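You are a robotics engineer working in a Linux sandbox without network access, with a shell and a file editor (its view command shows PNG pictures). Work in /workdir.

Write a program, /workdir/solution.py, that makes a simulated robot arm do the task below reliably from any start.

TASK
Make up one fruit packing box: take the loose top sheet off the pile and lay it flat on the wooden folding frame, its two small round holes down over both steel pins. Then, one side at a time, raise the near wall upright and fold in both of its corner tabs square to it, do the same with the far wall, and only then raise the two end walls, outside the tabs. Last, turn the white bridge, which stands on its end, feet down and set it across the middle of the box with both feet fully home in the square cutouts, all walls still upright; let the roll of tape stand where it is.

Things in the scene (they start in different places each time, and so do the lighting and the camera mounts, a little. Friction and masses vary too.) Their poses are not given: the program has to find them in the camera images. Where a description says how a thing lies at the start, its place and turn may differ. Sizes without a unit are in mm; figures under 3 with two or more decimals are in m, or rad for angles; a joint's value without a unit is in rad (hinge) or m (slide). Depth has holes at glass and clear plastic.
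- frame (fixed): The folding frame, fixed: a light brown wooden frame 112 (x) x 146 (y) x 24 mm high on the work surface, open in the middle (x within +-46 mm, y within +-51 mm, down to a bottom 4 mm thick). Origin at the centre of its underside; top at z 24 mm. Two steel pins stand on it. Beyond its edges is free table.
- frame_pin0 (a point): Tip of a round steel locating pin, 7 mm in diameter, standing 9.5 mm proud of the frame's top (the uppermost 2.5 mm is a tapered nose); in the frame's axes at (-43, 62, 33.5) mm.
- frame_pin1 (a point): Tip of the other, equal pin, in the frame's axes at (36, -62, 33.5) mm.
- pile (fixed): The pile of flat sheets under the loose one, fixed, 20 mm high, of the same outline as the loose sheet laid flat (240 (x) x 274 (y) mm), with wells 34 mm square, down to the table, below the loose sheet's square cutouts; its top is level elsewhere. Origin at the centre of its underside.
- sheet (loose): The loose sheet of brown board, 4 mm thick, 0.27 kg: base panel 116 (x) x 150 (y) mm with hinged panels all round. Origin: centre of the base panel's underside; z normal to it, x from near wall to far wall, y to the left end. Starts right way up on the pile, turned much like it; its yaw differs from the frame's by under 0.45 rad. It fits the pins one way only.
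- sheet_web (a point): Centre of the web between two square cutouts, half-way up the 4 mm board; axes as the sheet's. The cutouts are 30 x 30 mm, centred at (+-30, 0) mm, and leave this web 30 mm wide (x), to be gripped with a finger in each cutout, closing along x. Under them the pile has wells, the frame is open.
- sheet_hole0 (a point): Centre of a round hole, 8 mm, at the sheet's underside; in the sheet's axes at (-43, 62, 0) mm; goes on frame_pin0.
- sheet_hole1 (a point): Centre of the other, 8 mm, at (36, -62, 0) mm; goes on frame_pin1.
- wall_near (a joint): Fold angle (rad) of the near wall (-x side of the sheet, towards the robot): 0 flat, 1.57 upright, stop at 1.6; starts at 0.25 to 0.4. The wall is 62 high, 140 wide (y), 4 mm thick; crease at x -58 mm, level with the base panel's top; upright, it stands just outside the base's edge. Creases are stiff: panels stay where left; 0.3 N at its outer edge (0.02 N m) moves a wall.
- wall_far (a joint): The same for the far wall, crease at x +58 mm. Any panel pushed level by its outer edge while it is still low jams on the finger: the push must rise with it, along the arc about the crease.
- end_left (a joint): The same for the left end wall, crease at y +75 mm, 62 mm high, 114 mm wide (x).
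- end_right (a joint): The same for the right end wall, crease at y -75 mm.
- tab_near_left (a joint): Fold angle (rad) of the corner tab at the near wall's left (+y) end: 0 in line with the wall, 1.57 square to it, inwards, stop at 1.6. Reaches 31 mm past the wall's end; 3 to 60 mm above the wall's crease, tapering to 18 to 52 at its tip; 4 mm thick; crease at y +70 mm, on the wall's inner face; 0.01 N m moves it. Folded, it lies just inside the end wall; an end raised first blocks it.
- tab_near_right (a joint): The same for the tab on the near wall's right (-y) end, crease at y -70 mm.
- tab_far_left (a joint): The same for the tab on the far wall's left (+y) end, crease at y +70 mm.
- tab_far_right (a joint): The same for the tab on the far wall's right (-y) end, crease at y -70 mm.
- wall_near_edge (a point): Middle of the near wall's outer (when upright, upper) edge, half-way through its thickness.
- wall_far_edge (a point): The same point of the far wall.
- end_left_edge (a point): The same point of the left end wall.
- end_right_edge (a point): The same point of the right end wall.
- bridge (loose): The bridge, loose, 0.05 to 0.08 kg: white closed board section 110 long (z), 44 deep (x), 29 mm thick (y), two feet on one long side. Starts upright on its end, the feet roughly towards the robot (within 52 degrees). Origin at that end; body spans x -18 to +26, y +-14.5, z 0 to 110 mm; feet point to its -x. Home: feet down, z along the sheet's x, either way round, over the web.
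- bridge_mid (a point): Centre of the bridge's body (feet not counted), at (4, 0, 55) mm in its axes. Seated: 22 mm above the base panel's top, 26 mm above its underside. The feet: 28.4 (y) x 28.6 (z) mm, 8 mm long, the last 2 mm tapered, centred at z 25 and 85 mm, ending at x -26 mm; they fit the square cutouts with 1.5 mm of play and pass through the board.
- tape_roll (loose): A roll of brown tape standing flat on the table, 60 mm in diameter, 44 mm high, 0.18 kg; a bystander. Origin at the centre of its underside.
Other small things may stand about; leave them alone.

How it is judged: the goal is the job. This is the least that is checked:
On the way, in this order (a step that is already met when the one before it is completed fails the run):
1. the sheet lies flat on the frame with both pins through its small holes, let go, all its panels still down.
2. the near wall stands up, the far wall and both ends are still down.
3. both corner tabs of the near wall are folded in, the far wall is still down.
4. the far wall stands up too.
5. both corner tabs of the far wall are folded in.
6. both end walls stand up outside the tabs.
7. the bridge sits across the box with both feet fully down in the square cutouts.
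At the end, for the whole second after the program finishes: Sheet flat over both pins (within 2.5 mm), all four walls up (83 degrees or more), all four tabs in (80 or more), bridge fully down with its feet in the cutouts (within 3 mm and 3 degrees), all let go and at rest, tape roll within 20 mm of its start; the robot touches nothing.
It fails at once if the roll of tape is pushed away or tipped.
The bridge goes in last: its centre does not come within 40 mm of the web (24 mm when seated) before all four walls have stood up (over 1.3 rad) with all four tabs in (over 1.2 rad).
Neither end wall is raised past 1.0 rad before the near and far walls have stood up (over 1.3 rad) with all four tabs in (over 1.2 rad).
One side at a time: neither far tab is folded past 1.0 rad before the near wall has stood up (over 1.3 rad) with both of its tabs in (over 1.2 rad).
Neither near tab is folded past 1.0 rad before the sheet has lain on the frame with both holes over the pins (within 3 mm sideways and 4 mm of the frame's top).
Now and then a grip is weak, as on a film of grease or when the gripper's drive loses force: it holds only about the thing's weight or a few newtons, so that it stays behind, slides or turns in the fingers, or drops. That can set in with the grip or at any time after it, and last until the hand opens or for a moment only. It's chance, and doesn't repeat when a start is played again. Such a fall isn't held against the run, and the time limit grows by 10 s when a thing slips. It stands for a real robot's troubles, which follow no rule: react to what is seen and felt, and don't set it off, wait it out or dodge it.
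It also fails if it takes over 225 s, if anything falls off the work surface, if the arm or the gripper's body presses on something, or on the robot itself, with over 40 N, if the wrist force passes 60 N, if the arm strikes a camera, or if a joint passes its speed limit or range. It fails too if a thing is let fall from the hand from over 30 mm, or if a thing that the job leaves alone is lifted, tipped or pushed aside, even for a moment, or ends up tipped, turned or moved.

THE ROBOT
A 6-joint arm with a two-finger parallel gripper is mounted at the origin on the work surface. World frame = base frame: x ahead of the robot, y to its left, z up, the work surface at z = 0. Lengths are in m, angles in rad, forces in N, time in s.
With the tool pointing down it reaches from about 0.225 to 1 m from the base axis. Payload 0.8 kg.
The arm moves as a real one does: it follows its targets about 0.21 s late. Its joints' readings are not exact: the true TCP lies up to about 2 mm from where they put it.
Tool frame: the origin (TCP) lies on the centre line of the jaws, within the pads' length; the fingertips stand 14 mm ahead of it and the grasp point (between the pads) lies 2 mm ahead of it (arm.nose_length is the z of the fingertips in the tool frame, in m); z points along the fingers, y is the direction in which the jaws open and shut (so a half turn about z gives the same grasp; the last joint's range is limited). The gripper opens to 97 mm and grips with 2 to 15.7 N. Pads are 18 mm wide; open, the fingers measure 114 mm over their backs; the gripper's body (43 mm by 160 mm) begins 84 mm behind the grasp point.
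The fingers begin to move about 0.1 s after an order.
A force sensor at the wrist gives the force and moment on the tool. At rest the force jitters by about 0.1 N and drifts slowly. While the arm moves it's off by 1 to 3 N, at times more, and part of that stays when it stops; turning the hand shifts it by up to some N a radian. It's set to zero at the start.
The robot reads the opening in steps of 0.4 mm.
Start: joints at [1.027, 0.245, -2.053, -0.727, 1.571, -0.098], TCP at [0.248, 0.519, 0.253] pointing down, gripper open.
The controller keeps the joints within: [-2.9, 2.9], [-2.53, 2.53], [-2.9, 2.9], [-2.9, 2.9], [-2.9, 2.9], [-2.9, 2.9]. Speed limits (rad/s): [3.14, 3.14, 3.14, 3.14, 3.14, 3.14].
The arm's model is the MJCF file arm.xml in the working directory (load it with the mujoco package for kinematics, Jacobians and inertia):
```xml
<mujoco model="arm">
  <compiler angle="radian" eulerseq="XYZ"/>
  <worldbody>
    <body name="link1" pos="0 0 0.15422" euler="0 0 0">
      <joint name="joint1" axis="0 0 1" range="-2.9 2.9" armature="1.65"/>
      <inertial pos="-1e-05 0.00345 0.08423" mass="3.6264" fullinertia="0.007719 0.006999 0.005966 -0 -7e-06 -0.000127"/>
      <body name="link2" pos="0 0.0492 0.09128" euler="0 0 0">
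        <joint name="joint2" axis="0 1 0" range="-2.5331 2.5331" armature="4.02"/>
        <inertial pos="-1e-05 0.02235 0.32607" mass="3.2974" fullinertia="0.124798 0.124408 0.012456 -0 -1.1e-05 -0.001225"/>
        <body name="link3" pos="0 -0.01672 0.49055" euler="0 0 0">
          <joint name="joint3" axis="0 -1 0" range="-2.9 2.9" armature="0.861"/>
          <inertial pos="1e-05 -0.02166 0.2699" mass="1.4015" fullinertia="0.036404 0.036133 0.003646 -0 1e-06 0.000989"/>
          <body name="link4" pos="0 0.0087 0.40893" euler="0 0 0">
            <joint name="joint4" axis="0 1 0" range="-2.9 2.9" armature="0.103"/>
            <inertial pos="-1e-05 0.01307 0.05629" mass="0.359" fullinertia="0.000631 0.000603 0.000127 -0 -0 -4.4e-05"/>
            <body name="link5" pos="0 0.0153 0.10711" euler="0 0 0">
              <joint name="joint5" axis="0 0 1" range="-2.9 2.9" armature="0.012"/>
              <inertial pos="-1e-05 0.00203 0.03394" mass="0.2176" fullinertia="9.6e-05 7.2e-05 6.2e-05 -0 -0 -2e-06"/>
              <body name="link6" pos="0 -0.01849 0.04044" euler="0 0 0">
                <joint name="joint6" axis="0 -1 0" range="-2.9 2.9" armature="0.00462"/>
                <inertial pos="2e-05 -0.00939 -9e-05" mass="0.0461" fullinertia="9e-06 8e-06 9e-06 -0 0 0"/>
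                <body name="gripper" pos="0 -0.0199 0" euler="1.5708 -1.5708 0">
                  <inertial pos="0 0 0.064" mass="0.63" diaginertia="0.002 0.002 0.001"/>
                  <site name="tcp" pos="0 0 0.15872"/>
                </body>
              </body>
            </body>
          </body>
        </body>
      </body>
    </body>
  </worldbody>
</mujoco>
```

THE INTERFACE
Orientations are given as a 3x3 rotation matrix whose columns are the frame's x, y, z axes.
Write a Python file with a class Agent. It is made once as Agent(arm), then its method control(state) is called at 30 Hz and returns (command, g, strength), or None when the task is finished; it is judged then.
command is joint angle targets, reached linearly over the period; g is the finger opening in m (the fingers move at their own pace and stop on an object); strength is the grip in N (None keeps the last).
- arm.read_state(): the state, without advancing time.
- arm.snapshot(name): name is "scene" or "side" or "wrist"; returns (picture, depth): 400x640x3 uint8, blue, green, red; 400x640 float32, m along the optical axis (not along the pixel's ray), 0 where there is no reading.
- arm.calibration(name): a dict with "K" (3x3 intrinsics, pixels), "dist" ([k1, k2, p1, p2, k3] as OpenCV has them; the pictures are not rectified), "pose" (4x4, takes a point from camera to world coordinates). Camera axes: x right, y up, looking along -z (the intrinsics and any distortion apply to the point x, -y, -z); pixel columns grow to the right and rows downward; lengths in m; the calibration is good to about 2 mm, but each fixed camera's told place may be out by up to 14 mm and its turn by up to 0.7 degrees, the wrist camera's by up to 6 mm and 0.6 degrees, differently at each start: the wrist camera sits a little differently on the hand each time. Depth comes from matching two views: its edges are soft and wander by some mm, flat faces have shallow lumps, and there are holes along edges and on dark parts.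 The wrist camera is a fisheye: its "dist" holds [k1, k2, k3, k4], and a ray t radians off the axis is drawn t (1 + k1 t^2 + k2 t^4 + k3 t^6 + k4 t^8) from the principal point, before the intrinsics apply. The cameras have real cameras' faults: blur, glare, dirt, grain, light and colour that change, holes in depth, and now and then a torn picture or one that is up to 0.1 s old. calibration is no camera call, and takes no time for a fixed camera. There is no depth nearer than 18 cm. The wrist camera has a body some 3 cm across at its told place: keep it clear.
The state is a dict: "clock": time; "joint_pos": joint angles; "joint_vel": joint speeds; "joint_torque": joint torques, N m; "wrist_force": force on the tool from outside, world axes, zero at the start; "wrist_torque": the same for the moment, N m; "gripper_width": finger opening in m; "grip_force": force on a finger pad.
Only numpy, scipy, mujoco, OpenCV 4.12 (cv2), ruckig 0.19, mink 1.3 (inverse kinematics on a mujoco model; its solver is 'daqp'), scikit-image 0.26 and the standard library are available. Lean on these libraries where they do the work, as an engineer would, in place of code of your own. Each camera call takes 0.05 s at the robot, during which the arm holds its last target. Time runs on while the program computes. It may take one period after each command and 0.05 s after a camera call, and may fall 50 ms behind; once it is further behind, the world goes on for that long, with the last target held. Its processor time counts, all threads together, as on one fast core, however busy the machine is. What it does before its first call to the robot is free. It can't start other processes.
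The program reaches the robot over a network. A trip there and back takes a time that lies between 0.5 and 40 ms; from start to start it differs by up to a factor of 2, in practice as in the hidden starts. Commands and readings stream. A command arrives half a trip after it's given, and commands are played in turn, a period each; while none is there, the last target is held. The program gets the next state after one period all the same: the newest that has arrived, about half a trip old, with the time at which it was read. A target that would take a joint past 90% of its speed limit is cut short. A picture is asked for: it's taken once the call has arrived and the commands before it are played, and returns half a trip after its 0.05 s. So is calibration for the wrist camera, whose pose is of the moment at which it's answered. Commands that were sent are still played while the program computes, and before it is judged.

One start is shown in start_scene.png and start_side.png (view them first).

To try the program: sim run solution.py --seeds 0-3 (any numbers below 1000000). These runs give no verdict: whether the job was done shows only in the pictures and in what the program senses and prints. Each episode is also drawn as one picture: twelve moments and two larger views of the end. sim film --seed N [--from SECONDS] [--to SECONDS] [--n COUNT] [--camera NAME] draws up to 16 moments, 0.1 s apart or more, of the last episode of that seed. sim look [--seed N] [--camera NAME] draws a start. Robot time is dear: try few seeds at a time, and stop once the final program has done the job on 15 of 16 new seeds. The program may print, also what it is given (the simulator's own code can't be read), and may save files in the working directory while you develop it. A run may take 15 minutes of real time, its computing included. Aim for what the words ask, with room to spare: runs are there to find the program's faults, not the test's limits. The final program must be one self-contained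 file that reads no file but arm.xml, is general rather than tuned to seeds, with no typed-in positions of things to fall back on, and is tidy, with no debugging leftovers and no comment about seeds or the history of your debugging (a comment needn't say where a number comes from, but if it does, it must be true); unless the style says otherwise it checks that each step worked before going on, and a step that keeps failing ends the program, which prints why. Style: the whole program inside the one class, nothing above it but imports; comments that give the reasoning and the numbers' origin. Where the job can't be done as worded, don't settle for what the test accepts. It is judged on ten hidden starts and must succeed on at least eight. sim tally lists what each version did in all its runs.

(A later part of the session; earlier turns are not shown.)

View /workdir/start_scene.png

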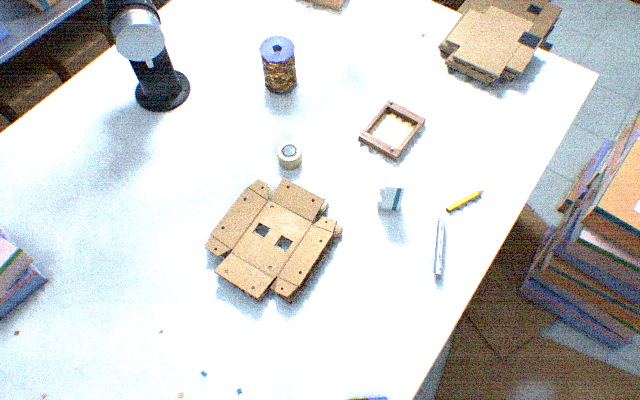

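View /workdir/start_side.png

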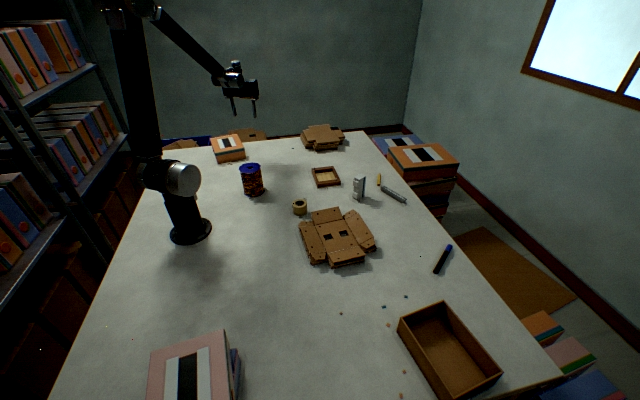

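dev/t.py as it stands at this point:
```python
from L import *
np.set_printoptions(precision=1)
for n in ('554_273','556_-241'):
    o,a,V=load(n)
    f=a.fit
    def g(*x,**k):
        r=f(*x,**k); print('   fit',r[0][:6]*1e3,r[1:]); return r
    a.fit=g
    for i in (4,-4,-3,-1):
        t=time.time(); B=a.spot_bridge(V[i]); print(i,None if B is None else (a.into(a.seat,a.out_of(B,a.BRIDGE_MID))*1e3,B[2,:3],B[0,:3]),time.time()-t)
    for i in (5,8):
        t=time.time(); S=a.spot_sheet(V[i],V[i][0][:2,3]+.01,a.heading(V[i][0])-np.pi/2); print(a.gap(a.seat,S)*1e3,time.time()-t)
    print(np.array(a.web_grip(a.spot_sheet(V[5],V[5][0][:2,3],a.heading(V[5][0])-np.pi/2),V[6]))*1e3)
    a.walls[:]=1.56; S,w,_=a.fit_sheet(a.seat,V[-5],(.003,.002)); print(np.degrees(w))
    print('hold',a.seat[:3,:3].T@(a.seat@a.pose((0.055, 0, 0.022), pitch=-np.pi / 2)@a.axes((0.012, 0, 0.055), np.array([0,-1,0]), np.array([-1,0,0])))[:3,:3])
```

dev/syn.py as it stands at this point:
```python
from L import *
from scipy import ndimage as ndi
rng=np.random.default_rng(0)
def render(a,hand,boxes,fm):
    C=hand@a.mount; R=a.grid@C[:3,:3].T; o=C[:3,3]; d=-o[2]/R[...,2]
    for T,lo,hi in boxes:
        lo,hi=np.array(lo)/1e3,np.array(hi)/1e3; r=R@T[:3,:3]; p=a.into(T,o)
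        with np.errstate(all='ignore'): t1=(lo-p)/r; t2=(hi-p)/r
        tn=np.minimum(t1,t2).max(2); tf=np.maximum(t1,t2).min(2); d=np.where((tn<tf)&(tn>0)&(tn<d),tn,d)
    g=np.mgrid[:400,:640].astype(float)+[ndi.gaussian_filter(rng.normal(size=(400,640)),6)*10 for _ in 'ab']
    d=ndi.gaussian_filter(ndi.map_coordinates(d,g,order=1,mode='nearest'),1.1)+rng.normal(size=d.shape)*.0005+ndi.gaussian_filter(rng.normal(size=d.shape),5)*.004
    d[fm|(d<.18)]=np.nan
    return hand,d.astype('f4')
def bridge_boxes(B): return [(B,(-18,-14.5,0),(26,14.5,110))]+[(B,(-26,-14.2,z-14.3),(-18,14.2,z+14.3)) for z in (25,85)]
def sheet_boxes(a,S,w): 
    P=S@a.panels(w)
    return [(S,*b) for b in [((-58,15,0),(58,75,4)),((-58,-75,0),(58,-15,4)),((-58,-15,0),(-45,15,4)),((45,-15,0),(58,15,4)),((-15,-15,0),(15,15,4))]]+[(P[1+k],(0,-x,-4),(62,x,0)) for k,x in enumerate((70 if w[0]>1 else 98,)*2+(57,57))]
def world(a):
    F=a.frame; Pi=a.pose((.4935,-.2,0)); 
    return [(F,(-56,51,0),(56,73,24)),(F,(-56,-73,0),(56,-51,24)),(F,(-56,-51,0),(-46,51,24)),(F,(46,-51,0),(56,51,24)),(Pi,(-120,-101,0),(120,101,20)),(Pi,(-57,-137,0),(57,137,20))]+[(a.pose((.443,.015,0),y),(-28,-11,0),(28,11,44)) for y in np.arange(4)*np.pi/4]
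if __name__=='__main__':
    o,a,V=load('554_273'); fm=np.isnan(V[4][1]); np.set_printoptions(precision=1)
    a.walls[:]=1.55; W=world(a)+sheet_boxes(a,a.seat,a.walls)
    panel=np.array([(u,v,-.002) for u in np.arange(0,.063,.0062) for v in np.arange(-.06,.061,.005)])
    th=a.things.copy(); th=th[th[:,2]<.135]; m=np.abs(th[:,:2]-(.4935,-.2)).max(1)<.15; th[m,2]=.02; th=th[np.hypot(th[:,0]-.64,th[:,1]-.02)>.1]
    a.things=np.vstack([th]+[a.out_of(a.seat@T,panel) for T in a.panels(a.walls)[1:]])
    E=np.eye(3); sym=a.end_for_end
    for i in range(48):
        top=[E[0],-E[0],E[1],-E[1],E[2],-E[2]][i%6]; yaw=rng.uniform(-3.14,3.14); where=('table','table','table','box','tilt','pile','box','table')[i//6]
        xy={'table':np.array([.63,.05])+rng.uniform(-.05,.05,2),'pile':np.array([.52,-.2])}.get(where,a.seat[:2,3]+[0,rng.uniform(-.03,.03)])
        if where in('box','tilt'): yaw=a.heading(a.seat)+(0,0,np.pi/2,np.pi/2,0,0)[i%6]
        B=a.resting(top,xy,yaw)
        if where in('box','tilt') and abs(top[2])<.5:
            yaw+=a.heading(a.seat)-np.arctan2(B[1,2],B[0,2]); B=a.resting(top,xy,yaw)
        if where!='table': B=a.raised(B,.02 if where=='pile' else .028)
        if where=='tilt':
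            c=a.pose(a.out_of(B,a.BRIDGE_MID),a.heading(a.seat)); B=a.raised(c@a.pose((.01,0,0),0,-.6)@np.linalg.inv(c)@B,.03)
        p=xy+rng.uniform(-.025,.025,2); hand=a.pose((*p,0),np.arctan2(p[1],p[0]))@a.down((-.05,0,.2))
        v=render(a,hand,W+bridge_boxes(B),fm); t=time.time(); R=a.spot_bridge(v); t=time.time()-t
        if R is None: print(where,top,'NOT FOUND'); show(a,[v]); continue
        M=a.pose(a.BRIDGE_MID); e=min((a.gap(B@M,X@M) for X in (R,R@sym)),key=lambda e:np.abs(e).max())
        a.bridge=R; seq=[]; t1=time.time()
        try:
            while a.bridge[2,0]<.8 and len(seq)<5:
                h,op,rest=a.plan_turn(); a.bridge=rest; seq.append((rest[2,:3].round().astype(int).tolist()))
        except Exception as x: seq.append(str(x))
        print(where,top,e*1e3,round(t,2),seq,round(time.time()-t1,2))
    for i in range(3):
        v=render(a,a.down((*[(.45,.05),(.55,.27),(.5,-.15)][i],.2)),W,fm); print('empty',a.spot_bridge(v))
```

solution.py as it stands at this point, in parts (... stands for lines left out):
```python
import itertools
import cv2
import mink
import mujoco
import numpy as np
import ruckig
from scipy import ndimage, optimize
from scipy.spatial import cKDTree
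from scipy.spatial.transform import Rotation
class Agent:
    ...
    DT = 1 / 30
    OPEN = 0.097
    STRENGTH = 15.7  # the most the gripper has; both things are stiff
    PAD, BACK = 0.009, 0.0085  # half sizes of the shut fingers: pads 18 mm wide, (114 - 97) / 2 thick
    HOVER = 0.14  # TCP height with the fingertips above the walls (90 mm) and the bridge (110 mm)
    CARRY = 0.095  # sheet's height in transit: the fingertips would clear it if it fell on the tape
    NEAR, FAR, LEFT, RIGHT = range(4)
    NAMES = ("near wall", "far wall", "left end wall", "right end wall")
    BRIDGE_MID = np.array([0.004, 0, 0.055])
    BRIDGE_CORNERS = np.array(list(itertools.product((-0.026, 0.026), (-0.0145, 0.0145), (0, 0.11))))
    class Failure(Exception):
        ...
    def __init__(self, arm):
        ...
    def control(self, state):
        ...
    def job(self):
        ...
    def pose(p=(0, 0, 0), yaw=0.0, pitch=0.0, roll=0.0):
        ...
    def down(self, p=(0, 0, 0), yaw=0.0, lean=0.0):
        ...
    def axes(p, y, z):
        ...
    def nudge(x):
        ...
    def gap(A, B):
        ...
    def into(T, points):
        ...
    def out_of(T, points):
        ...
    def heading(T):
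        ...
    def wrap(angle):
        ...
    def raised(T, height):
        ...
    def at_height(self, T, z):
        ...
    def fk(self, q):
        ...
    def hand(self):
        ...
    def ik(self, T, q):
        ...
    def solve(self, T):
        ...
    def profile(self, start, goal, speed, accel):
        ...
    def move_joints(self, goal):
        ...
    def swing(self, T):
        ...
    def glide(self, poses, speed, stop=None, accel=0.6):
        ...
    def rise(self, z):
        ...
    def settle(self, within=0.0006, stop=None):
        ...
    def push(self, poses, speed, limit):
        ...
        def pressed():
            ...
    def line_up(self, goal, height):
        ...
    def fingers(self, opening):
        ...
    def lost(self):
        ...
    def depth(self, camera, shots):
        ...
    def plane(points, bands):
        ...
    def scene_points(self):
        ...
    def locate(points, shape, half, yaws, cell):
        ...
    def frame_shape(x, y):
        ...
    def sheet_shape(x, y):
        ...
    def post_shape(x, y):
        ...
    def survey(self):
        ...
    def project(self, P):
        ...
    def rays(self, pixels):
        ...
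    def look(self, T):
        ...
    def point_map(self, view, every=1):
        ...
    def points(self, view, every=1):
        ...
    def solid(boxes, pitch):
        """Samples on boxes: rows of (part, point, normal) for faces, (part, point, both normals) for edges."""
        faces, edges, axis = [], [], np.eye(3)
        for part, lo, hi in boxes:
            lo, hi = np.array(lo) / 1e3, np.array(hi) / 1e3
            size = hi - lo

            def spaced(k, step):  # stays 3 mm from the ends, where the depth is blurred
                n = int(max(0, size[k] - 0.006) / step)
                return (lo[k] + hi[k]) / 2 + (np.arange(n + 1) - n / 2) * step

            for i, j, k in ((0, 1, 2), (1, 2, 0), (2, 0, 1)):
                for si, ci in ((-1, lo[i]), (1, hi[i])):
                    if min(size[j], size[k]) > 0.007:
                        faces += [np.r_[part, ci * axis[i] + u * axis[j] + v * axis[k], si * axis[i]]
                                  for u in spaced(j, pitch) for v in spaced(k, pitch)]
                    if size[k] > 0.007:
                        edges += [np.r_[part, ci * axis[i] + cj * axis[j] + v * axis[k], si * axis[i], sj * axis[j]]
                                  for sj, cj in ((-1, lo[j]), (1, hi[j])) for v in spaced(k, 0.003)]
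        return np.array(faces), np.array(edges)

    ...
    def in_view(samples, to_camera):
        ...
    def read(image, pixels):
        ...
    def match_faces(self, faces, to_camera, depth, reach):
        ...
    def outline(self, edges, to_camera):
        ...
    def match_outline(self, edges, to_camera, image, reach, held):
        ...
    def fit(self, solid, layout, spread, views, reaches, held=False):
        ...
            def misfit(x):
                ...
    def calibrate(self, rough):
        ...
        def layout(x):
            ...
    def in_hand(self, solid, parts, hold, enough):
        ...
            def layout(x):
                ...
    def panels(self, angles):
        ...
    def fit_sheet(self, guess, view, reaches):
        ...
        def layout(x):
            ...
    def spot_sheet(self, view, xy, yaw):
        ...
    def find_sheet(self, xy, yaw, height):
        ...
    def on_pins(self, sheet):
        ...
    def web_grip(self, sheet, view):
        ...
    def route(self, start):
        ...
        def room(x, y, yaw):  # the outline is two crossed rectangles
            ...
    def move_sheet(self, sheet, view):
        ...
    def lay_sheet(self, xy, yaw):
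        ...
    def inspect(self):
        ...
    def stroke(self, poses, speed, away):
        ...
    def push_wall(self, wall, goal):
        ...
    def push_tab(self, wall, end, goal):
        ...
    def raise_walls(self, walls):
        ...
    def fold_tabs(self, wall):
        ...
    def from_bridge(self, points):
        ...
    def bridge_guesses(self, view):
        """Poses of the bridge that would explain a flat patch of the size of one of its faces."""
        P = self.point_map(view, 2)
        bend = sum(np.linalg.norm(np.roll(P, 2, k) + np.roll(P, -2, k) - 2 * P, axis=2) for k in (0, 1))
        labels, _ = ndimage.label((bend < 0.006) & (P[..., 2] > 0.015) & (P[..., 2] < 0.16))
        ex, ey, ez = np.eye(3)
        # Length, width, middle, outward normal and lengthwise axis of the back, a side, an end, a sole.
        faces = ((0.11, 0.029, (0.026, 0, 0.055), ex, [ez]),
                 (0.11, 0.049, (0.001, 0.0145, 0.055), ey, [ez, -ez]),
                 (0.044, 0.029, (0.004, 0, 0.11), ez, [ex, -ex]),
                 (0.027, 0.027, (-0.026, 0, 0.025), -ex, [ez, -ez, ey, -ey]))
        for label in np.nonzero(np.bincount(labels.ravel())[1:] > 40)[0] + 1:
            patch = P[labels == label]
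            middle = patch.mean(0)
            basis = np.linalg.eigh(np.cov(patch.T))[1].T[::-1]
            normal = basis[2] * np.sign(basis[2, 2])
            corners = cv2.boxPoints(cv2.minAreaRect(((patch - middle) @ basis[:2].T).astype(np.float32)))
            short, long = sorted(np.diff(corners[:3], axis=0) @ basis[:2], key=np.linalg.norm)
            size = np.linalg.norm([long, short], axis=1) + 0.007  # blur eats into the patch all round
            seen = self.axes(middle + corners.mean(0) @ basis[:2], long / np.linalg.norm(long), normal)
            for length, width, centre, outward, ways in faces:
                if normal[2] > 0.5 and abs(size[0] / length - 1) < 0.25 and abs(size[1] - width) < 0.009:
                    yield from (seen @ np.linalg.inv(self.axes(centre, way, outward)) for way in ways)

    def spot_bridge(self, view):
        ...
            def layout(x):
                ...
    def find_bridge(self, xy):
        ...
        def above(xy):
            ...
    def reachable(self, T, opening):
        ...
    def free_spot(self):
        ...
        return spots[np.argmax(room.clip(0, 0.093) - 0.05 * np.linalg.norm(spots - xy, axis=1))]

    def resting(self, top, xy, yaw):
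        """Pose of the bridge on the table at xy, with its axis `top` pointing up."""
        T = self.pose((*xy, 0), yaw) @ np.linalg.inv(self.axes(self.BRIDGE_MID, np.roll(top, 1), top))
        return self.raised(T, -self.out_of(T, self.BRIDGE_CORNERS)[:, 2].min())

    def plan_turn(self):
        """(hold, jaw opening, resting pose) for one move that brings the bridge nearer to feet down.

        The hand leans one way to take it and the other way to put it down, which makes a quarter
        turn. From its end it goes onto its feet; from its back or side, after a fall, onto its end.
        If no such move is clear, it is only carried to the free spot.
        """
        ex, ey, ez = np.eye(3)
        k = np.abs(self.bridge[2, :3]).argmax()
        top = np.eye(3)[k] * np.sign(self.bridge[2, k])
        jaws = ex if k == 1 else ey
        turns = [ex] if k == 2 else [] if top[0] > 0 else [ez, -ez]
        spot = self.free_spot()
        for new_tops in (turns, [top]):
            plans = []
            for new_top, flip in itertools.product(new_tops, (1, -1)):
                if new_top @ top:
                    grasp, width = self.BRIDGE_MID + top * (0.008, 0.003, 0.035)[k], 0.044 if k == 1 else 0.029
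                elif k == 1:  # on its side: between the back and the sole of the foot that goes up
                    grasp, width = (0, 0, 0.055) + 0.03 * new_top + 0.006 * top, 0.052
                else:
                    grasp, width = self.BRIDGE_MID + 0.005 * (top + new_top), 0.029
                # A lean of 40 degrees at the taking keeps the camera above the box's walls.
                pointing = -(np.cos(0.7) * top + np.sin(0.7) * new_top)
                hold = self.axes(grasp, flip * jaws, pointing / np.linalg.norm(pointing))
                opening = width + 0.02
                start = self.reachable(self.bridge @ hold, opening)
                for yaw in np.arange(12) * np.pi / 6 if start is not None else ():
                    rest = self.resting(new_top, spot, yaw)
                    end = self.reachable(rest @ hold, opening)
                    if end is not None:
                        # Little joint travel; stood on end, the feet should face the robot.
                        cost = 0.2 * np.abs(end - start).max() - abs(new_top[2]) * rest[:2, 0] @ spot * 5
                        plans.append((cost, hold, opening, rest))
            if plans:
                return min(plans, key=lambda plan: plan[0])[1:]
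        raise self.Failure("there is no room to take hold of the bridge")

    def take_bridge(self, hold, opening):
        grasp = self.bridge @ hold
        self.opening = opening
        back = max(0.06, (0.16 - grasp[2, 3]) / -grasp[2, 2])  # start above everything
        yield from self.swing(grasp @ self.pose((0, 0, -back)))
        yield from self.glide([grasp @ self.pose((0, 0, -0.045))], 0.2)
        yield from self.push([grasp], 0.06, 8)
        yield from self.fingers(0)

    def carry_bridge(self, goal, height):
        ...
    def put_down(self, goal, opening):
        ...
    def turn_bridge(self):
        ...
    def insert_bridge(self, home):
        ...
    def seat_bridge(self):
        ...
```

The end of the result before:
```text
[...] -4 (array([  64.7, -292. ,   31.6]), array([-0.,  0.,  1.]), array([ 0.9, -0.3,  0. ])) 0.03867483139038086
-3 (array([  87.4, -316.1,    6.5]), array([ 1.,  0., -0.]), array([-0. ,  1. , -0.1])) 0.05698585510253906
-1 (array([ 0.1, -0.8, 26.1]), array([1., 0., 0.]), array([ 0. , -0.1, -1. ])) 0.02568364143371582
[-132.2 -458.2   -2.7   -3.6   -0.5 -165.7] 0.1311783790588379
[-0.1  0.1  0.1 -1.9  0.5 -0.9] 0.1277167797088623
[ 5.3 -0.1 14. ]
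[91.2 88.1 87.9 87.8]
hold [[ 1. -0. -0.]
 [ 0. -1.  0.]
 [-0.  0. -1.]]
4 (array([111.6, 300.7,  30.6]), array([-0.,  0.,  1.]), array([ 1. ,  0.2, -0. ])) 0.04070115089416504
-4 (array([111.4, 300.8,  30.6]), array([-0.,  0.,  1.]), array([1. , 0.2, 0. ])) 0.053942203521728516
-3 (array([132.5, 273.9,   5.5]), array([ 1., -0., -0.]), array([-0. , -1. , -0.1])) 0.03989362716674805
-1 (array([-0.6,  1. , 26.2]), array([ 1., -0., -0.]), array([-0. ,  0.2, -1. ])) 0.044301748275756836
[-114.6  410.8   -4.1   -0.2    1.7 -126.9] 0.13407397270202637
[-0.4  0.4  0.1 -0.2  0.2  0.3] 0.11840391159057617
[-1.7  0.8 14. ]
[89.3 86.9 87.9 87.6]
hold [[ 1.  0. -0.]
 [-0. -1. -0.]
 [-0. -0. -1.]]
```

```bash
cd /workdir/dev; python - <<'E'
s=open('syn.py').read()
s=s.replace("""        if R is None: print(where,top,'NOT FOUND'); show(a,[v]); continue
""","""        if R is None or abs(R[:3,0]@B[:3,0]-1)>.01:
            print(where,top,'NOT FOUND' if R is None else 'WRONG'); bad.append(v); M=a.pose(a.BRIDGE_MID)
            for g in list(a.bridge_guesses(v))+[B]:
                c=g@M; lay=lambda x:((c@a.nudge(x)@np.linalg.inv(M))[None],a.mount)
                x,f,e=a.fit(a.bridge_solid,lay,[.01]*3+[.1]*3,[v],(.008,.004,.002)); p=lay(x)[0][0]
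                if np.linalg.norm(a.gap(B@M,c)[:3])<.04: print('     ',a.gap(B@M,c)*1e3,x[:6]*1e3,f,e,len(a.outline(a.bridge_solid[1],np.linalg.inv(v[0]@a.mount)@p[None])[0]))
            continue
""").replace("    E=np.eye(3);","    bad=[]; E=np.eye(3);").replace("    for i in range(3):","    if bad: show(a,bad[:9],0,.14)\n    for i in range(3):")
open('syn.py','w').write(s)
E
OMP_NUM_THREADS=1 python syn.py | grep -E "^   |NOT|WRONG"
```

View /workdir/dev/a.png

```text
table [-1. -0. -0.] NOT FOUND
      [   25.     -2.2    28.1 -2123.     -0.6  2242.9] [ -1.4  -0.8   0.  -10.3   8.5  20.9] 36.0 33.0 54
      [   25.     -2.2    28.1     0.4 -1515.5   -58.8] [-0.   1.   0.  14.3 14.7 14.8] 47.0 23.0 54
      [   33.2     0.9    -0.5  2210.7    23.1 -2225.3] [ -0.    0.4   0.1   6.9 -13.   16.9] 47.0 23.0 62
      [   33.2     0.9    -0.5    16.3 -1564.2     5.3] [ 0.  -0.4  0.1 -6.9 13.  16.9] 47.0 23.0 62
      [   25.      0.2   -30.2  2225.1   -19.9 -2203.2] [ -1.8   0.8   0.2  10.5  44.2 -10.1] 46.0 24.0 54
      [   25.      0.2   -30.2   -14.1 -1580.7    11.3] [  5.6   0.6   0.2  15.7 -30.3  -3.8] 42.0 24.0 54
      [0. 0. 0. 0. 0. 0.] [-0.  -0.1  0.1  2.2  1.  -4.4] 137.0 90.0 134
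table [-1. -0. -0.] NOT FOUND
      [   25.2    -0.1   -28.9    -7.9 -1574.5     5.4] [  4.9   0.4   0.2   4.8 -40.4  -3.7] 43.0 24.0 54
      [   25.2    -0.1   -28.9  2222.1   -11.2 -2213.9] [ 0.   0.3  0.2  7.2 53.8 -9.4] 47.0 22.0 54
      [   32.8    -0.8     0.5    -5.4 -1573.3    -0.7] [ -0.   -0.3   0.  -11.   26.1 -18.4] 44.0 23.0 62
      [   32.8    -0.8     0.5 -2223.8     7.6  2218.2] [  0.    0.3   0.   11.  -26.1 -18.4] 44.0 23.0 62
      [   25.4     5.9    28.8    23.6 -1486.6   128.6] [ -1.   -5.2   1.2 -92.3 -33.6 -37.3] 43.0 23.0 54
      [   25.4     5.9    28.8  2048.8    32.5 -2224.6] [  0.2   4.6   0.8  81.1 126.9 -26.9] 41.0 20.0 54
      [ 0. -0.  0. -0.  0.  0.] [-0.1 -0.1  0.1 -3.2 -0.9 -6.5] 137.0 91.0 134
box [-1. -0. -0.] NOT FOUND
      [  -5.1    1.6    0.9  -54.5 3125.4   -0.3] [  -0.7    3.7    1.1   -1.5    8.1 -316.3] 74.0 26.0 162
      [ 0. -0.  0. -0.  0.  0.] [ 0.   0.1 -0.3 -1.   0.3  1.6] 138.0 41.0 83
tilt [1. 0. 0.] NOT FOUND
      [-0.  0.  0. -0. -0.  0.] [ 0.   0.1 -0.1 -0.4  1.  -6.1] 219.0 107.0 180
tilt [-1. -0. -0.] NOT FOUND
      [ 0. -0.  0.  0.  0.  0.] [-0.1  0.3 -0.1  1.   0.8  9.2] 197.0 110.0 180
pile [-0. -1. -0.] WRONG
      [   -0.8     0.      0.3 -3141.4     2.8    11.9] [ 0.8  0.   0.4  0.9  8.6 -5.5] 280.0 73.0 96
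      [  -6.8    0.     0.4   11.9   -0.2 3139.8] [-6.9 -0.  -0.5 -1.1 10.1  2.9] 268.0 78.0 115
      [0. 0. 0. 0. 0. 0.] [ 0.1  0.  -0.1  1.  -1.   3.8] 280.0 73.0 96
box [-1. -0. -0.] NOT FOUND
      [   25.1     0.2   -30.8 -2192.6   -29.7  2225.6] [-0.   0.8  0.1 12.5 63.8 21.4] 42.0 19.0 54
      [   25.1     0.2   -30.8    21.1 -1555.8   -19.1] [  0.   -1.2   0.1 -20.3 -18.7  21.1] 47.0 20.0 54
      [ 0.  0.  0. -0.  0.  0.] [-0.   0.  -0.4 -2.6  0.8  0. ] 135.0 83.0 134
```

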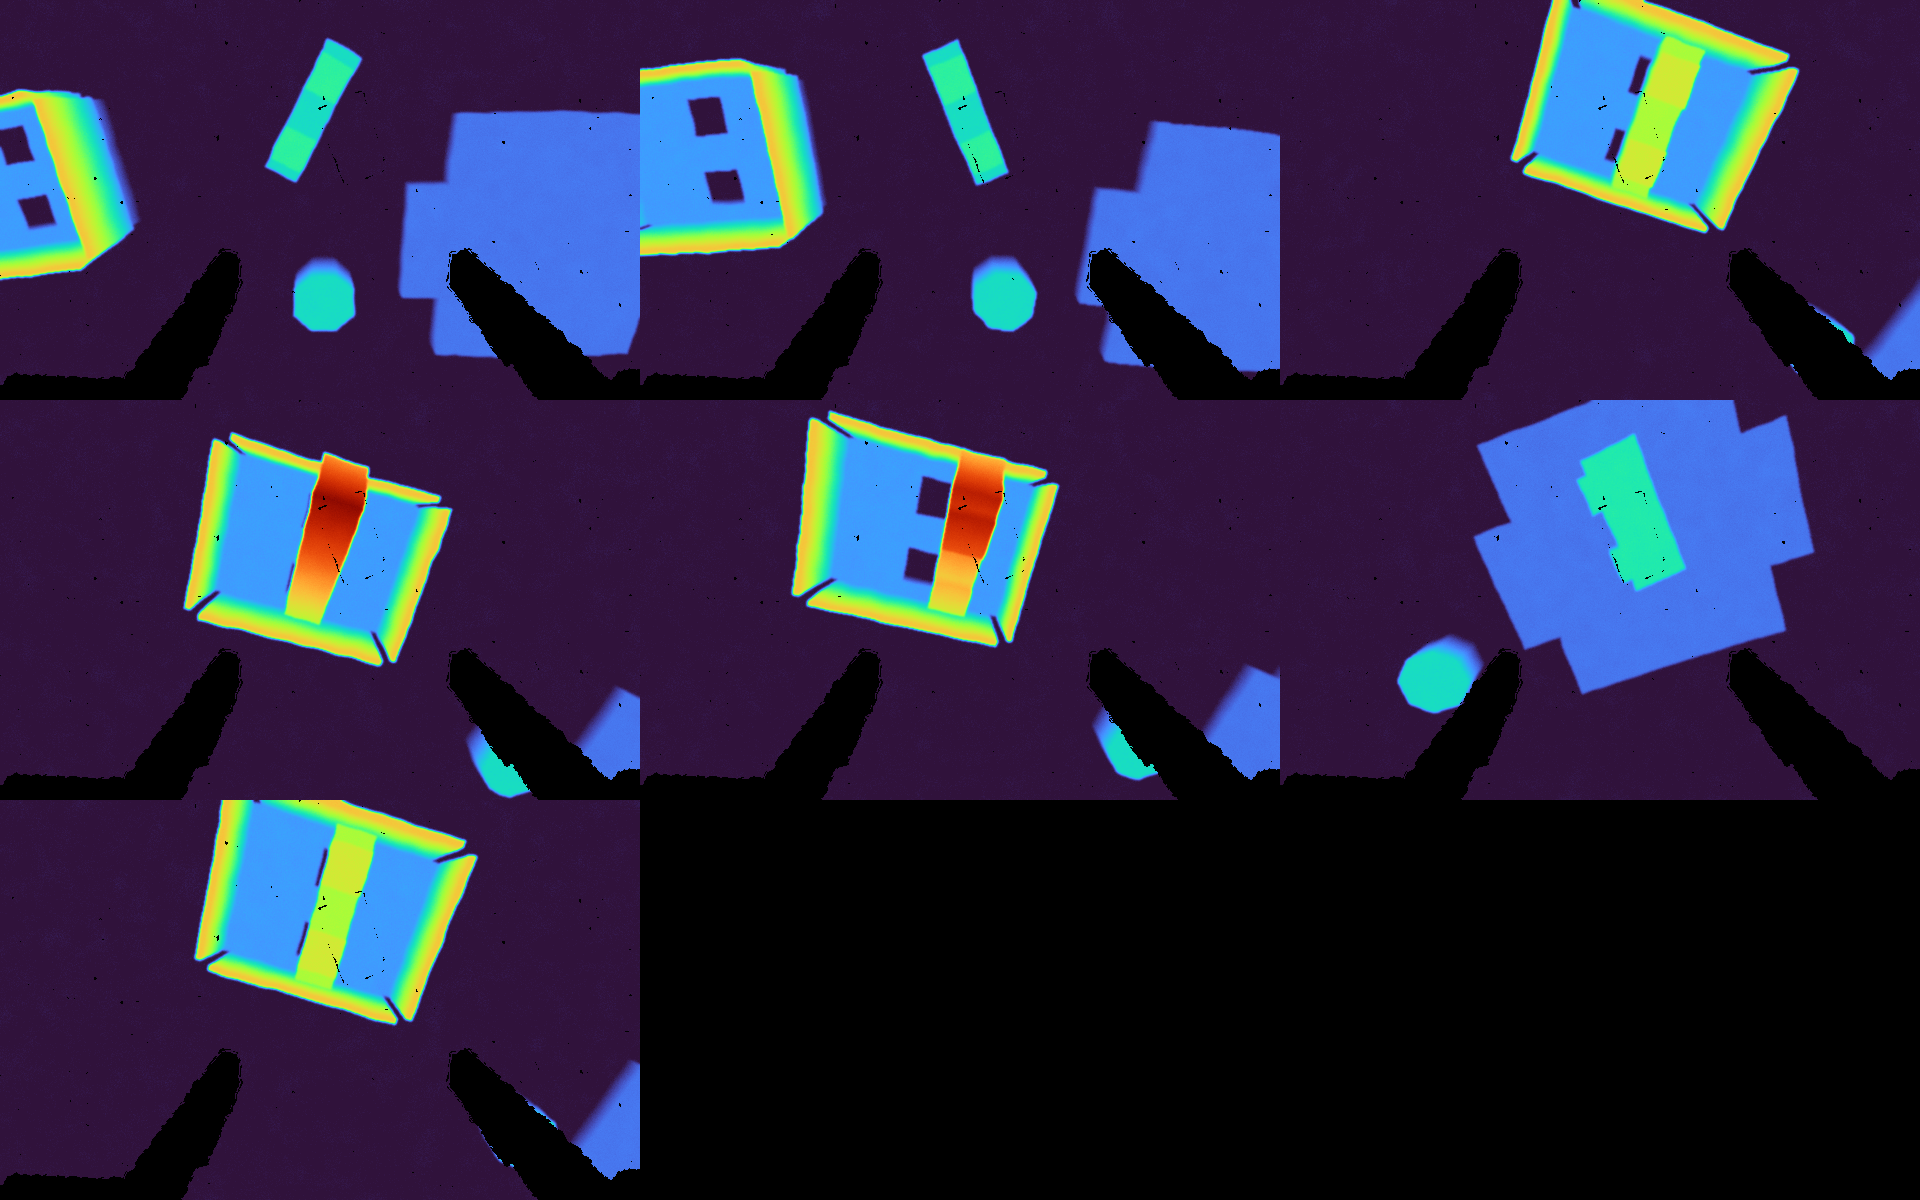

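```bash
cd /workdir; python - <<'E'
s=open('solution.py').read()
def rep(a,b,n=1):
    global s
    assert s.count(a)==1,a
    s=s.replace(a,b)
rep('''        return np.array(faces), np.array(edges)
''','''
        def exposed(rows):  # not where two boxes meet
            within = sum((rows[:, 0] == part) & (abs(rows[:, 1:4] * 1e3 - np.clip(rows[:, 1:4] * 1e3, lo, hi)) < 0.5).all(1)
                         for part, lo, hi in boxes)
            return rows[within == 1]

        return exposed(np.array(faces)), exposed(np.array(edges))
''')
rep('''        P = self.point_map(view, 2)
        bend''','''        P = ndimage.convolve(self.point_map(view, 2), np.ones((3, 3, 1)) / 9)
        bend''')
rep("(bend < 0.006)","(bend < 0.0022)")
rep('''of the back, a side, an end, a sole.
''','''of: back, feet side, flank, end, sole.
''')
rep('''                 (0.11, 0.049,''','''                 (0.11, 0.029, (-0.022, 0, 0.055), -ex, [ez]),
                 (0.11, 0.049,''')
rep("+ 0.007  # blur eats","+ 0.009  # blur eats")
rep("abs(size[0] / length - 1) < 0.25 and abs(size[1] - width) < 0.009","abs(size[0] - length) < 0.005 + 0.2 * length and abs(size[1] - width) < 0.01")
rep('''            if self.out_of(pose, self.BRIDGE_CORNERS)[:, 2].min() > -0.005 and faces >= 50 and edges > 0.3 * due \\
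                    and faces + 3 * edges > most:
                best, most = pose, faces + 3 * edges
''','''            sunk = self.out_of(pose, self.BRIDGE_CORNERS)[:, 2].min() < -0.005
            score = faces + edges - (due - edges)
            if not sunk and faces >= 50 and edges > 0.3 * due and score > most:
                best, most = pose, score
''')
i=s.index("    def plan_turn(self):"); j=s.index("    def take_bridge")
s=s[:i]+'''    def holds(self, bridge, turning):
        """Clear holds on the bridge: (hand in its axes, jaw opening, joints, its axis to put upward).

        For a quarter turn the hand leans one way to take it and the other way to put it down. From its
        end it goes onto its feet; from its back or its flank, after a fall, onto its end.
        """
        ex, ey, ez = np.eye(3)
        k = np.abs(bridge[2, :3]).argmax()
        top = np.eye(3)[k] * np.sign(bridge[2, k])
        on_flank = k == 1
        new_tops = [top] if not turning else [ex] if k == 2 else [] if top[0] > 0 else [ez, -ez]
        for new_top, flip in itertools.product(new_tops, (1, -1)):
            if not turning:  # from above, 11 to 20 mm below its top
                grasp, width = self.BRIDGE_MID + top * (0.008, 0.003, 0.035)[k], 0.044 if on_flank else 0.029
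            elif on_flank:  # between the back and the sole of the foot that goes up
                grasp, width = (0, 0, 0.055) + 0.03 * new_top + 0.006 * top, 0.052
            else:
                grasp, width = self.BRIDGE_MID + 0.005 * (top + new_top), 0.029
            # A lean of 40 degrees at the taking keeps the camera above the box's walls.
            pointing = -(np.cos(0.7) * top + np.sin(0.7) * new_top)
            hold = self.axes(grasp, flip * (ex if on_flank else ey), pointing / np.linalg.norm(pointing))
            q = self.reachable(bridge @ hold, width + 0.02)
            if q is not None:
                yield hold, width + 0.02, q, new_top

    def plan_turn(self):
        """(hold, jaw opening, resting pose) for a quarter turn or, if none is clear, a move to where one is."""
        spot = self.free_spot()
        for turning in (True, False):
            plans = []
            for hold, opening, start, top in self.holds(self.bridge, turning):
                for yaw in np.arange(12) * np.pi / 6:
                    rest = self.resting(top, spot, yaw)
                    end = self.reachable(rest @ hold, opening)
                    if end is not None:
                        plans.append((np.abs(end - start).max(), hold, opening, rest))
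            for _, hold, opening, rest in sorted(plans, key=lambda plan: plan[0]):
                # The next move has to be possible too, even if it comes to rest a little turned.
                if rest[2, 0] > 0.9 or all(any(self.holds(self.pose((*spot, 0), turn) @ self.pose((*-spot, 0)) @ rest, True))
                                           for turn in (-0.15, 0.15)):
                    return hold, opening, rest
        raise self.Failure("there is no room to take hold of the bridge")

'''+s[j:]
open('solution.py','w').write(s)
E
cd dev; OMP_NUM_THREADS=1 python syn.py; OMP_NUM_THREADS=1 python t.py
```

```text
table [1. 0. 0.] [ 0.   0.1  0.   3.1  2.8 -3.8] 0.04 [] 0.0
table [-1. -0. -0.] [ 0.   0.1 -0.2  1.  -0.4  2. ] 0.31 [[0, 0, -1], [1, 0, 0]] 0.07
table [0. 1. 0.] [ 0.   0.   0.1  0.9 -1.8  0.2] 0.04 [[0, 0, 1], [1, 0, 0]] 0.06
table [-0. -1. -0.] [ 0.2  0.1 -0.1  2.4 -3.3 -2.5] 0.04 [[0, 0, -1], [1, 0, 0]] 0.09
table [0. 0. 1.] [ -0.2  -0.4   0.1  -4.2   4.1 -10.6] 0.03 [[1, 0, 0]] 0.03
table [-0. -0. -1.] [-0.1 -0.1 -0.1  1.5 -2.5  6.4] 0.07 [[1, 0, 0]] 0.03
table [1. 0. 0.] WRONG
      [   -8.2    -1.     -6.7     5.5   -26.3 -3104.9] [ -0.1  -0.6   6.8 -17.6  -3.9 -29.7] 71.0 50.0 106
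      [0. 0. 0. 0. 0. 0.] [-0.1 -0.4 -0.5  1.2 -3.3 11.3] 160.0 81.0 86
table [-1. -0. -0.] [ 0.  -0.2  0.1  2.3  0.8 -6.6] 0.22 [[0, 0, 1], [1, 0, 0]] 0.06
table [0. 1. 0.] [-0.1  0.  -0.1 -2.4 -5.5  1.6] 0.04 [[0, 0, -1], [1, 0, 0]] 0.08
table [-0. -1. -0.] [-0.1 -0.  -0.2 -1.4 -0.3  2.7] 0.03 [[0, 0, 1], [1, 0, 0]] 0.07
table [0. 0. 1.] [-0.1  0.2 -0.1 -1.4  1.3  8.8] 0.04 [[0, 0, 1], [1, 0, 0]] 0.07
table [-0. -0. -1.] [ -0.3   0.9   0.  -22.1  -6.8  -7.3] 0.03 [[1, 0, 0]] 0.03
table [1. 0. 0.] [ -0.1   0.1  -0.2  -1.7  -0.7 -12.6] 0.03 [] 0.0
table [-1. -0. -0.] [-0.  -0.1  0.1 -3.8 -0.4 -5.5] 0.19 [[0, 0, -1], [1, 0, 0]] 0.07
table [0. 1. 0.] [ 0.   0.1  0.  -2.4 -0.5 -5.3] 0.04 [[0, 0, 1], [1, 0, 0]] 0.05
table [-0. -1. -0.] [ 0.1  0.  -0.3 -1.3 -1.6  1.3] 0.04 [[0, 0, 1], [1, 0, 0]] 0.08
table [0. 0. 1.] [-0.6  0.2  0.   4.   8.2 -1.3] 0.03 [[0, 0, 1], [1, 0, 0]] 0.07
table [-0. -0. -1.] [-0.  -0.5 -0.2 12.6 -1.5 -1.9] 0.04 [[1, 0, 0]] 0.03
box [1. 0. 0.] [-0.1 -0.1  0.7 -2.9  1.4 -2.6] 0.09 [] 0.0
box [-1. -0. -0.] [ 0.   0.4 -0.3 -1.4 -0.4 10.5] 0.22 [[0, 0, -1], [1, 0, 0]] 0.04
box [0. 1. 0.] [-0.1  0.  -0.1  2.7 -0.6 -2.3] 0.1 [[0, 1, 0], [0, 0, 1], [1, 0, 0]] 0.06
box [-0. -1. -0.] [-0.2 -0.   0.3  1.   0.8  1. ] 0.09 [[0, 1, 0], [0, 0, -1], [1, 0, 0]] 0.09
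box [0. 0. 1.] [ 0.3  0.1 -0.1  6.4 -2.5 -2.5] 0.03 [[1, 0, 0]] 0.02
box [-0. -0. -1.] [-0.2  0.5  0.1 -7.8 -4.7  1.6] 0.06 [[1, 0, 0]] 0.02
tilt [1. 0. 0.] NOT FOUND
      [-0.  0.  0. -0. -0.  0.] [ 0.   0.1 -0.1 -0.4  1.  -6.1] 219.0 107.0 132
tilt [-1. -0. -0.] [ 0.   0.3 -0.1  0.6  1.   7.5] 0.24 [[0, 0, 1], [1, 0, 0]] 0.04
tilt [0. 1. 0.] [ -0.   -0.   -0.   -3.1  -0.2 -10.8] 0.15 [[0, 0, 1], [1, 0, 0]] 0.04
tilt [-0. -1. -0.] [ 0.1  0.   0.1 -2.7  0.2 -1.4] 0.19 [[0, 0, 1], [1, 0, 0]] 0.04
tilt [0. 0. 1.] [-0.1  0.  -0.  -0.  -1.5 -4.7] 0.04 [[1, 0, 0]] 0.02
tilt [-0. -0. -1.] [ 0.  -0.   0.  -1.3  0.1  0.5] 0.07 [[0, 0, 1], [1, 0, 0]] 0.05
pile [1. 0. 0.] [-0.1 -0.   0.1  6.3  0.5  5.4] 0.03 [] 0.0
pile [-1. -0. -0.] [-0.   0.2 -0.1 -5.5 -1.8  7.4] 0.24 [[0, 0, -1], [1, 0, 0]] 0.07
pile [0. 1. 0.] [-0.   0.1  0.1 -3.7 -5.9 -4.6] 0.04 [[0, 0, 1], [1, 0, 0]] 0.06
pile [-0. -1. -0.] [ 0.1  0.  -0.1  1.1 -1.1  3.7] 0.04 [[0, 0, -1], [1, 0, 0]] 0.06
pile [0. 0. 1.] [ 0.3  0.8  0.  10.6 -4.9  6.3] 0.04 [[1, 0, 0]] 0.04
pile [-0. -0. -1.] [ 0.3 -0.  -0.   0.6  5.1 -6. ] 0.03 [[0, 0, 1], [1, 0, 0]] 0.08
box [1. 0. 0.] [-0.  -0.1  0.1 -2.3  2.3 11.9] 0.15 [] 0.0
box [-1. -0. -0.] [ 0.   0.  -0.3 -2.8 -0.  -3.6] 0.29 [[0, 0, 1], [1, 0, 0]] 0.04
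box [0. 1. 0.] [-0.  -0.   0.3  0.3 -0.7 -0.7] 0.09 [[0, 1, 0], [0, 0, 1], [1, 0, 0]] 0.1
box [-0. -1. -0.] [ 0.1 -0.  -0.3  0.2  3.4 -2.4] 0.09 ['there is no room to take hold of the bridge'] 0.04
box [0. 0. 1.] [ 0.1  0.1  0.  -2.2 -1.1 -5.9] 0.06 [[1, 0, 0]] 0.02
box [-0. -0. -1.] [-0.1  0.3 -0.1 -5.6 -2.5 -2.4] 0.07 [[1, 0, 0]] 0.02
table [1. 0. 0.] [ 0.1  0.2 -0.5  3.6 -1.   7.2] 0.04 [] 0.0
table [-1. -0. -0.] [-0.   0.   0.3 -4.5 -3.2  1.9] 0.22 [[0, 0, -1], [1, 0, 0]] 0.07
table [0. 1. 0.] [ 0.1 -0.  -0.1  0.9  5.5  7.5] 0.04 [[0, 0, 1], [1, 0, 0]] 0.05
table [-0. -1. -0.] [-0.2  0.   0.3  0.5  0.9  3. ] 0.04 [[0, 1, 0], [0, 0, 1], [1, 0, 0]] 0.12
table [0. 0. 1.] [ 0.2  0.2 -0.1  4.3 -2.7  3.2] 0.07 [[1, 0, 0]] 0.02
table [-0. -0. -1.] [ -0.7   0.7  -0.1 -11.9  -4.6  -3.3] 0.12 [[1, 0, 0]] 0.03
empty None
empty None
empty None
   fit [ -0.3  -0.5  -0.   -5.7  -0.9 -22.6] (np.float64(60.0), np.float64(26.0))
   fit [ -0.    0.6  -0.    7.4   7.2 -24.9] (np.float64(66.0), np.float64(33.0))
   fit [-0.1  1.2  1.5  5.2 -0.7 45. ] (np.float64(270.0), np.float64(13.0))
   fit [ -2.6   0.1  15.9  -0.   32.6 151.3] (np.float64(153.0), np.float64(8.0))
4 (array([  64.8, -291.7,   31.5]), array([-0.,  0.,  1.]), array([ 0.9, -0.3,  0. ])) 0.06604385375976562
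   fit [-0.2 -0.3  0.  -6.3 -5.  -6.5] (np.float64(60.0), np.float64(34.0))
   fit [ 0.2  0.1  0.   1.9  6.1 -8. ] (np.float64(65.0), np.float64(44.0))
-4 (array([  64.7, -292.1,   31.6]), array([-0.,  0.,  1.]), array([ 0.9, -0.3,  0. ])) 0.03370833396911621
   fit [-0.  -0.1 -0.7  8.9 -0.9  1.8] (np.float64(162.0), np.float64(83.0))
   fit [ 4.  -0.2 -0.6 -8.  -0.1 -3.6] (np.float64(71.0), np.float64(52.0))
   fit [-7.8 -0.   0.1 -8.6  3.   6.4] (np.float64(49.0), np.float64(0.0))
   fit [-0.  -0.   0.   4.5 -4.2 -0. ] (np.float64(46.0), np.float64(0.0))
-3 (array([  87.4, -316.1,    6.5]), array([ 1.,  0., -0.]), array([-0. ,  1. , -0.1])) 0.06067848205566406
   fit [-0.   0.3 -0.7  1.9  0.9  3.1] (np.float64(162.0), np.float64(70.0))
   fit [ 4.  -0.1  0.  -2.1 -0.   5.9] (np.float64(71.0), np.float64(34.0))
   fit [ 0.  -0.   0.  -0.1  0.   1.1] (np.float64(275.0), np.float64(0.0))
   fit [ 0.   0.1  0.   0.8  0.  -3.7] (np.float64(277.0), np.float64(0.0))
   fit [   2.    -2.5    0.1  -11.2   -6.1 -114.6] (np.float64(143.0), np.float64(1.0))
   fit [  2.4   0.7   0.1 -17.8 -21.6 280.1] (np.float64(103.0), np.float64(1.0))
-1 (array([ 0.1, -0.8, 26.1]), array([1., 0., 0.]), array([ 0. , -0.1, -1. ])) 0.08715415000915527
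   fit [  2.4  -1.8   0.1  -1.2  -0.8 -10.5] (np.float64(695.0), np.float64(182.0))
[-132.2 -458.1   -2.7   -3.5   -0.5 -165.7] 0.10745024681091309
   fit [ 1.  -1.3 -0.   0.4 -0.5 -0.9] (np.float64(681.0), np.float64(226.0))
[-0.1  0.2  0.1 -1.8  0.4 -0.9] 0.10746979713439941
   fit [ -0.3  -2.2   0.1  -1.4  -0.5 -10.5] (np.float64(695.0), np.float64(182.0))
[ 5.3 -0.1 14. ]
   fit [-0.1  0.1  0.2 -0.7  1.3 -1.1] (np.float64(286.0), np.float64(110.0))
[91.2 88.1 87.9 87.8]
hold [[ 1. -0. -0.]
 [ 0. -1.  0.]
 [-0.  0. -1.]]
   fit [ 0.   1.1  0.   1.7 -4.5 -2.3] (np.float64(60.0), np.float64(20.0))
   fit [ 0.1 -0.9  0.1  1.8  0.7 -0.9] (np.float64(66.0), np.float64(21.0))
4 (array([111.6, 300.8,  30.6]), array([-0.,  0.,  1.]), array([ 1. ,  0.2, -0. ])) 0.033891916275024414
   fit [-0.3  0.4 -0.  -6.7 -0.1 -5.4] (np.float64(60.0), np.float64(21.0))
   fit [ 0.2 -0.3 -0.   6.9  2.4 -4. ] (np.float64(66.0), np.float64(24.0))
   fit [  2.1  -3.8  -0.  -17.8  20.4   7.9] (np.float64(43.0), np.float64(1.0))
   fit [ -4.4  10.2  -0.1  12.7 -12.5  12. ] (np.float64(30.0), np.float64(2.0))
   fit [ -0.   -3.2  -4.3 191.3   1.3 -11.2] (np.float64(63.0), np.float64(5.0))
   fit [ -0.4   1.8   1.7  -4.7 -13.1   7.2] (np.float64(45.0), np.float64(2.0))
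   fit [ -0.6 -11.  -11.5 431.6 -25.4   3. ] (np.float64(48.0), np.float64(4.0))
   fit [ -0.2  -6.1   3.3 277.2  -8.6   1. ] (np.float64(41.0), np.float64(5.0))
   fit [ 0.  -2.4 -0.2 21.2 -8.8 13. ] (np.float64(41.0), np.float64(0.0))
   fit [  3.8   2.1  -0.3 -31.1   7.8  16.2] (np.float64(45.0), np.float64(0.0))
-4 (array([111.5, 300.8,  30.6]), array([-0.,  0.,  1.]), array([1. , 0.2, 0. ])) 0.13474655151367188
   fit [-0.1 -0.1 -1.4  0.2  0.8  2.9] (np.float64(162.0), np.float64(82.0))
   fit [ 4.  -0.4 -2.   1.1 -0.2 -8. ] (np.float64(72.0), np.float64(54.0))
   fit [ -1.1   0.3  -0.1  -6.6   6.1 -63.1] (np.float64(49.0), np.float64(0.0))
   fit [  1.7   0.1  -0.1   8.4  -9.4 -82.1] (np.float64(48.0), np.float64(0.0))
   fit [  3.9   3.9   0.2 -19.7 -11.3 -46.7] (np.float64(59.0), np.float64(0.0))
   fit [  2.6  -8.1  -0.1  29.4  26.8 381.7] (np.float64(40.0), np.float64(0.0))
-3 (array([132.5, 273.9,   5.5]), array([ 1., -0., -0.]), array([-0. , -1. , -0.1])) 0.08684945106506348
   fit [-0.   0.4  1.3 -8.2 -0.6 -1.9] (np.float64(162.0), np.float64(76.0))
   fit [ 4.  -0.   1.4  2.7  1.7  7. ] (np.float64(72.0), np.float64(49.0))
   fit [ 0.   0.   0.   0.2 -0.  -5.3] (np.float64(280.0), np.float64(0.0))
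   fit [ 0.   0.  -0.  -0.3  0.  -1.4] (np.float64(281.0), np.float64(0.0))
   fit [ -0.2  -0.1   0.1 -46.    4.3 -11. ] (np.float64(194.0), np.float64(10.0))
   fit [  2.2   3.4  -0.6 -23.5  -9.7 441.1] (np.float64(99.0), np.float64(0.0))
-1 (array([-0.6,  1. , 26.2]), array([ 1., -0., -0.]), array([-0. ,  0.2, -1. ])) 0.08473539352416992
   fit [ 0.8 -2.7  0.  -0.7 -1.5 22.6] (np.float64(695.0), np.float64(208.0))
[-114.6  410.8   -4.1   -0.2    1.7 -126.9] 0.10918116569519043
   fit [-0.5 -3.3  0.1 -0.2 -1.4  0.3] (np.float64(689.0), np.float64(220.0))
[-0.4  0.4  0.1 -0.2  0.2  0.3] 0.1080315113067627
   fit [-0.7 -2.1  0.  -0.6 -1.4 22.6] (np.float64(695.0), np.float64(208.0))
[-1.7  0.8 14. ]
   fit [-0.4  0.1  0.2 -0.7  0.8 -2.8] (np.float64(365.0), np.float64(145.0))
[89.3 86.9 87.9 87.6]
hold [[ 1.  0. -0.]
 [-0. -1. -0.]
 [-0. -0. -1.]]
```

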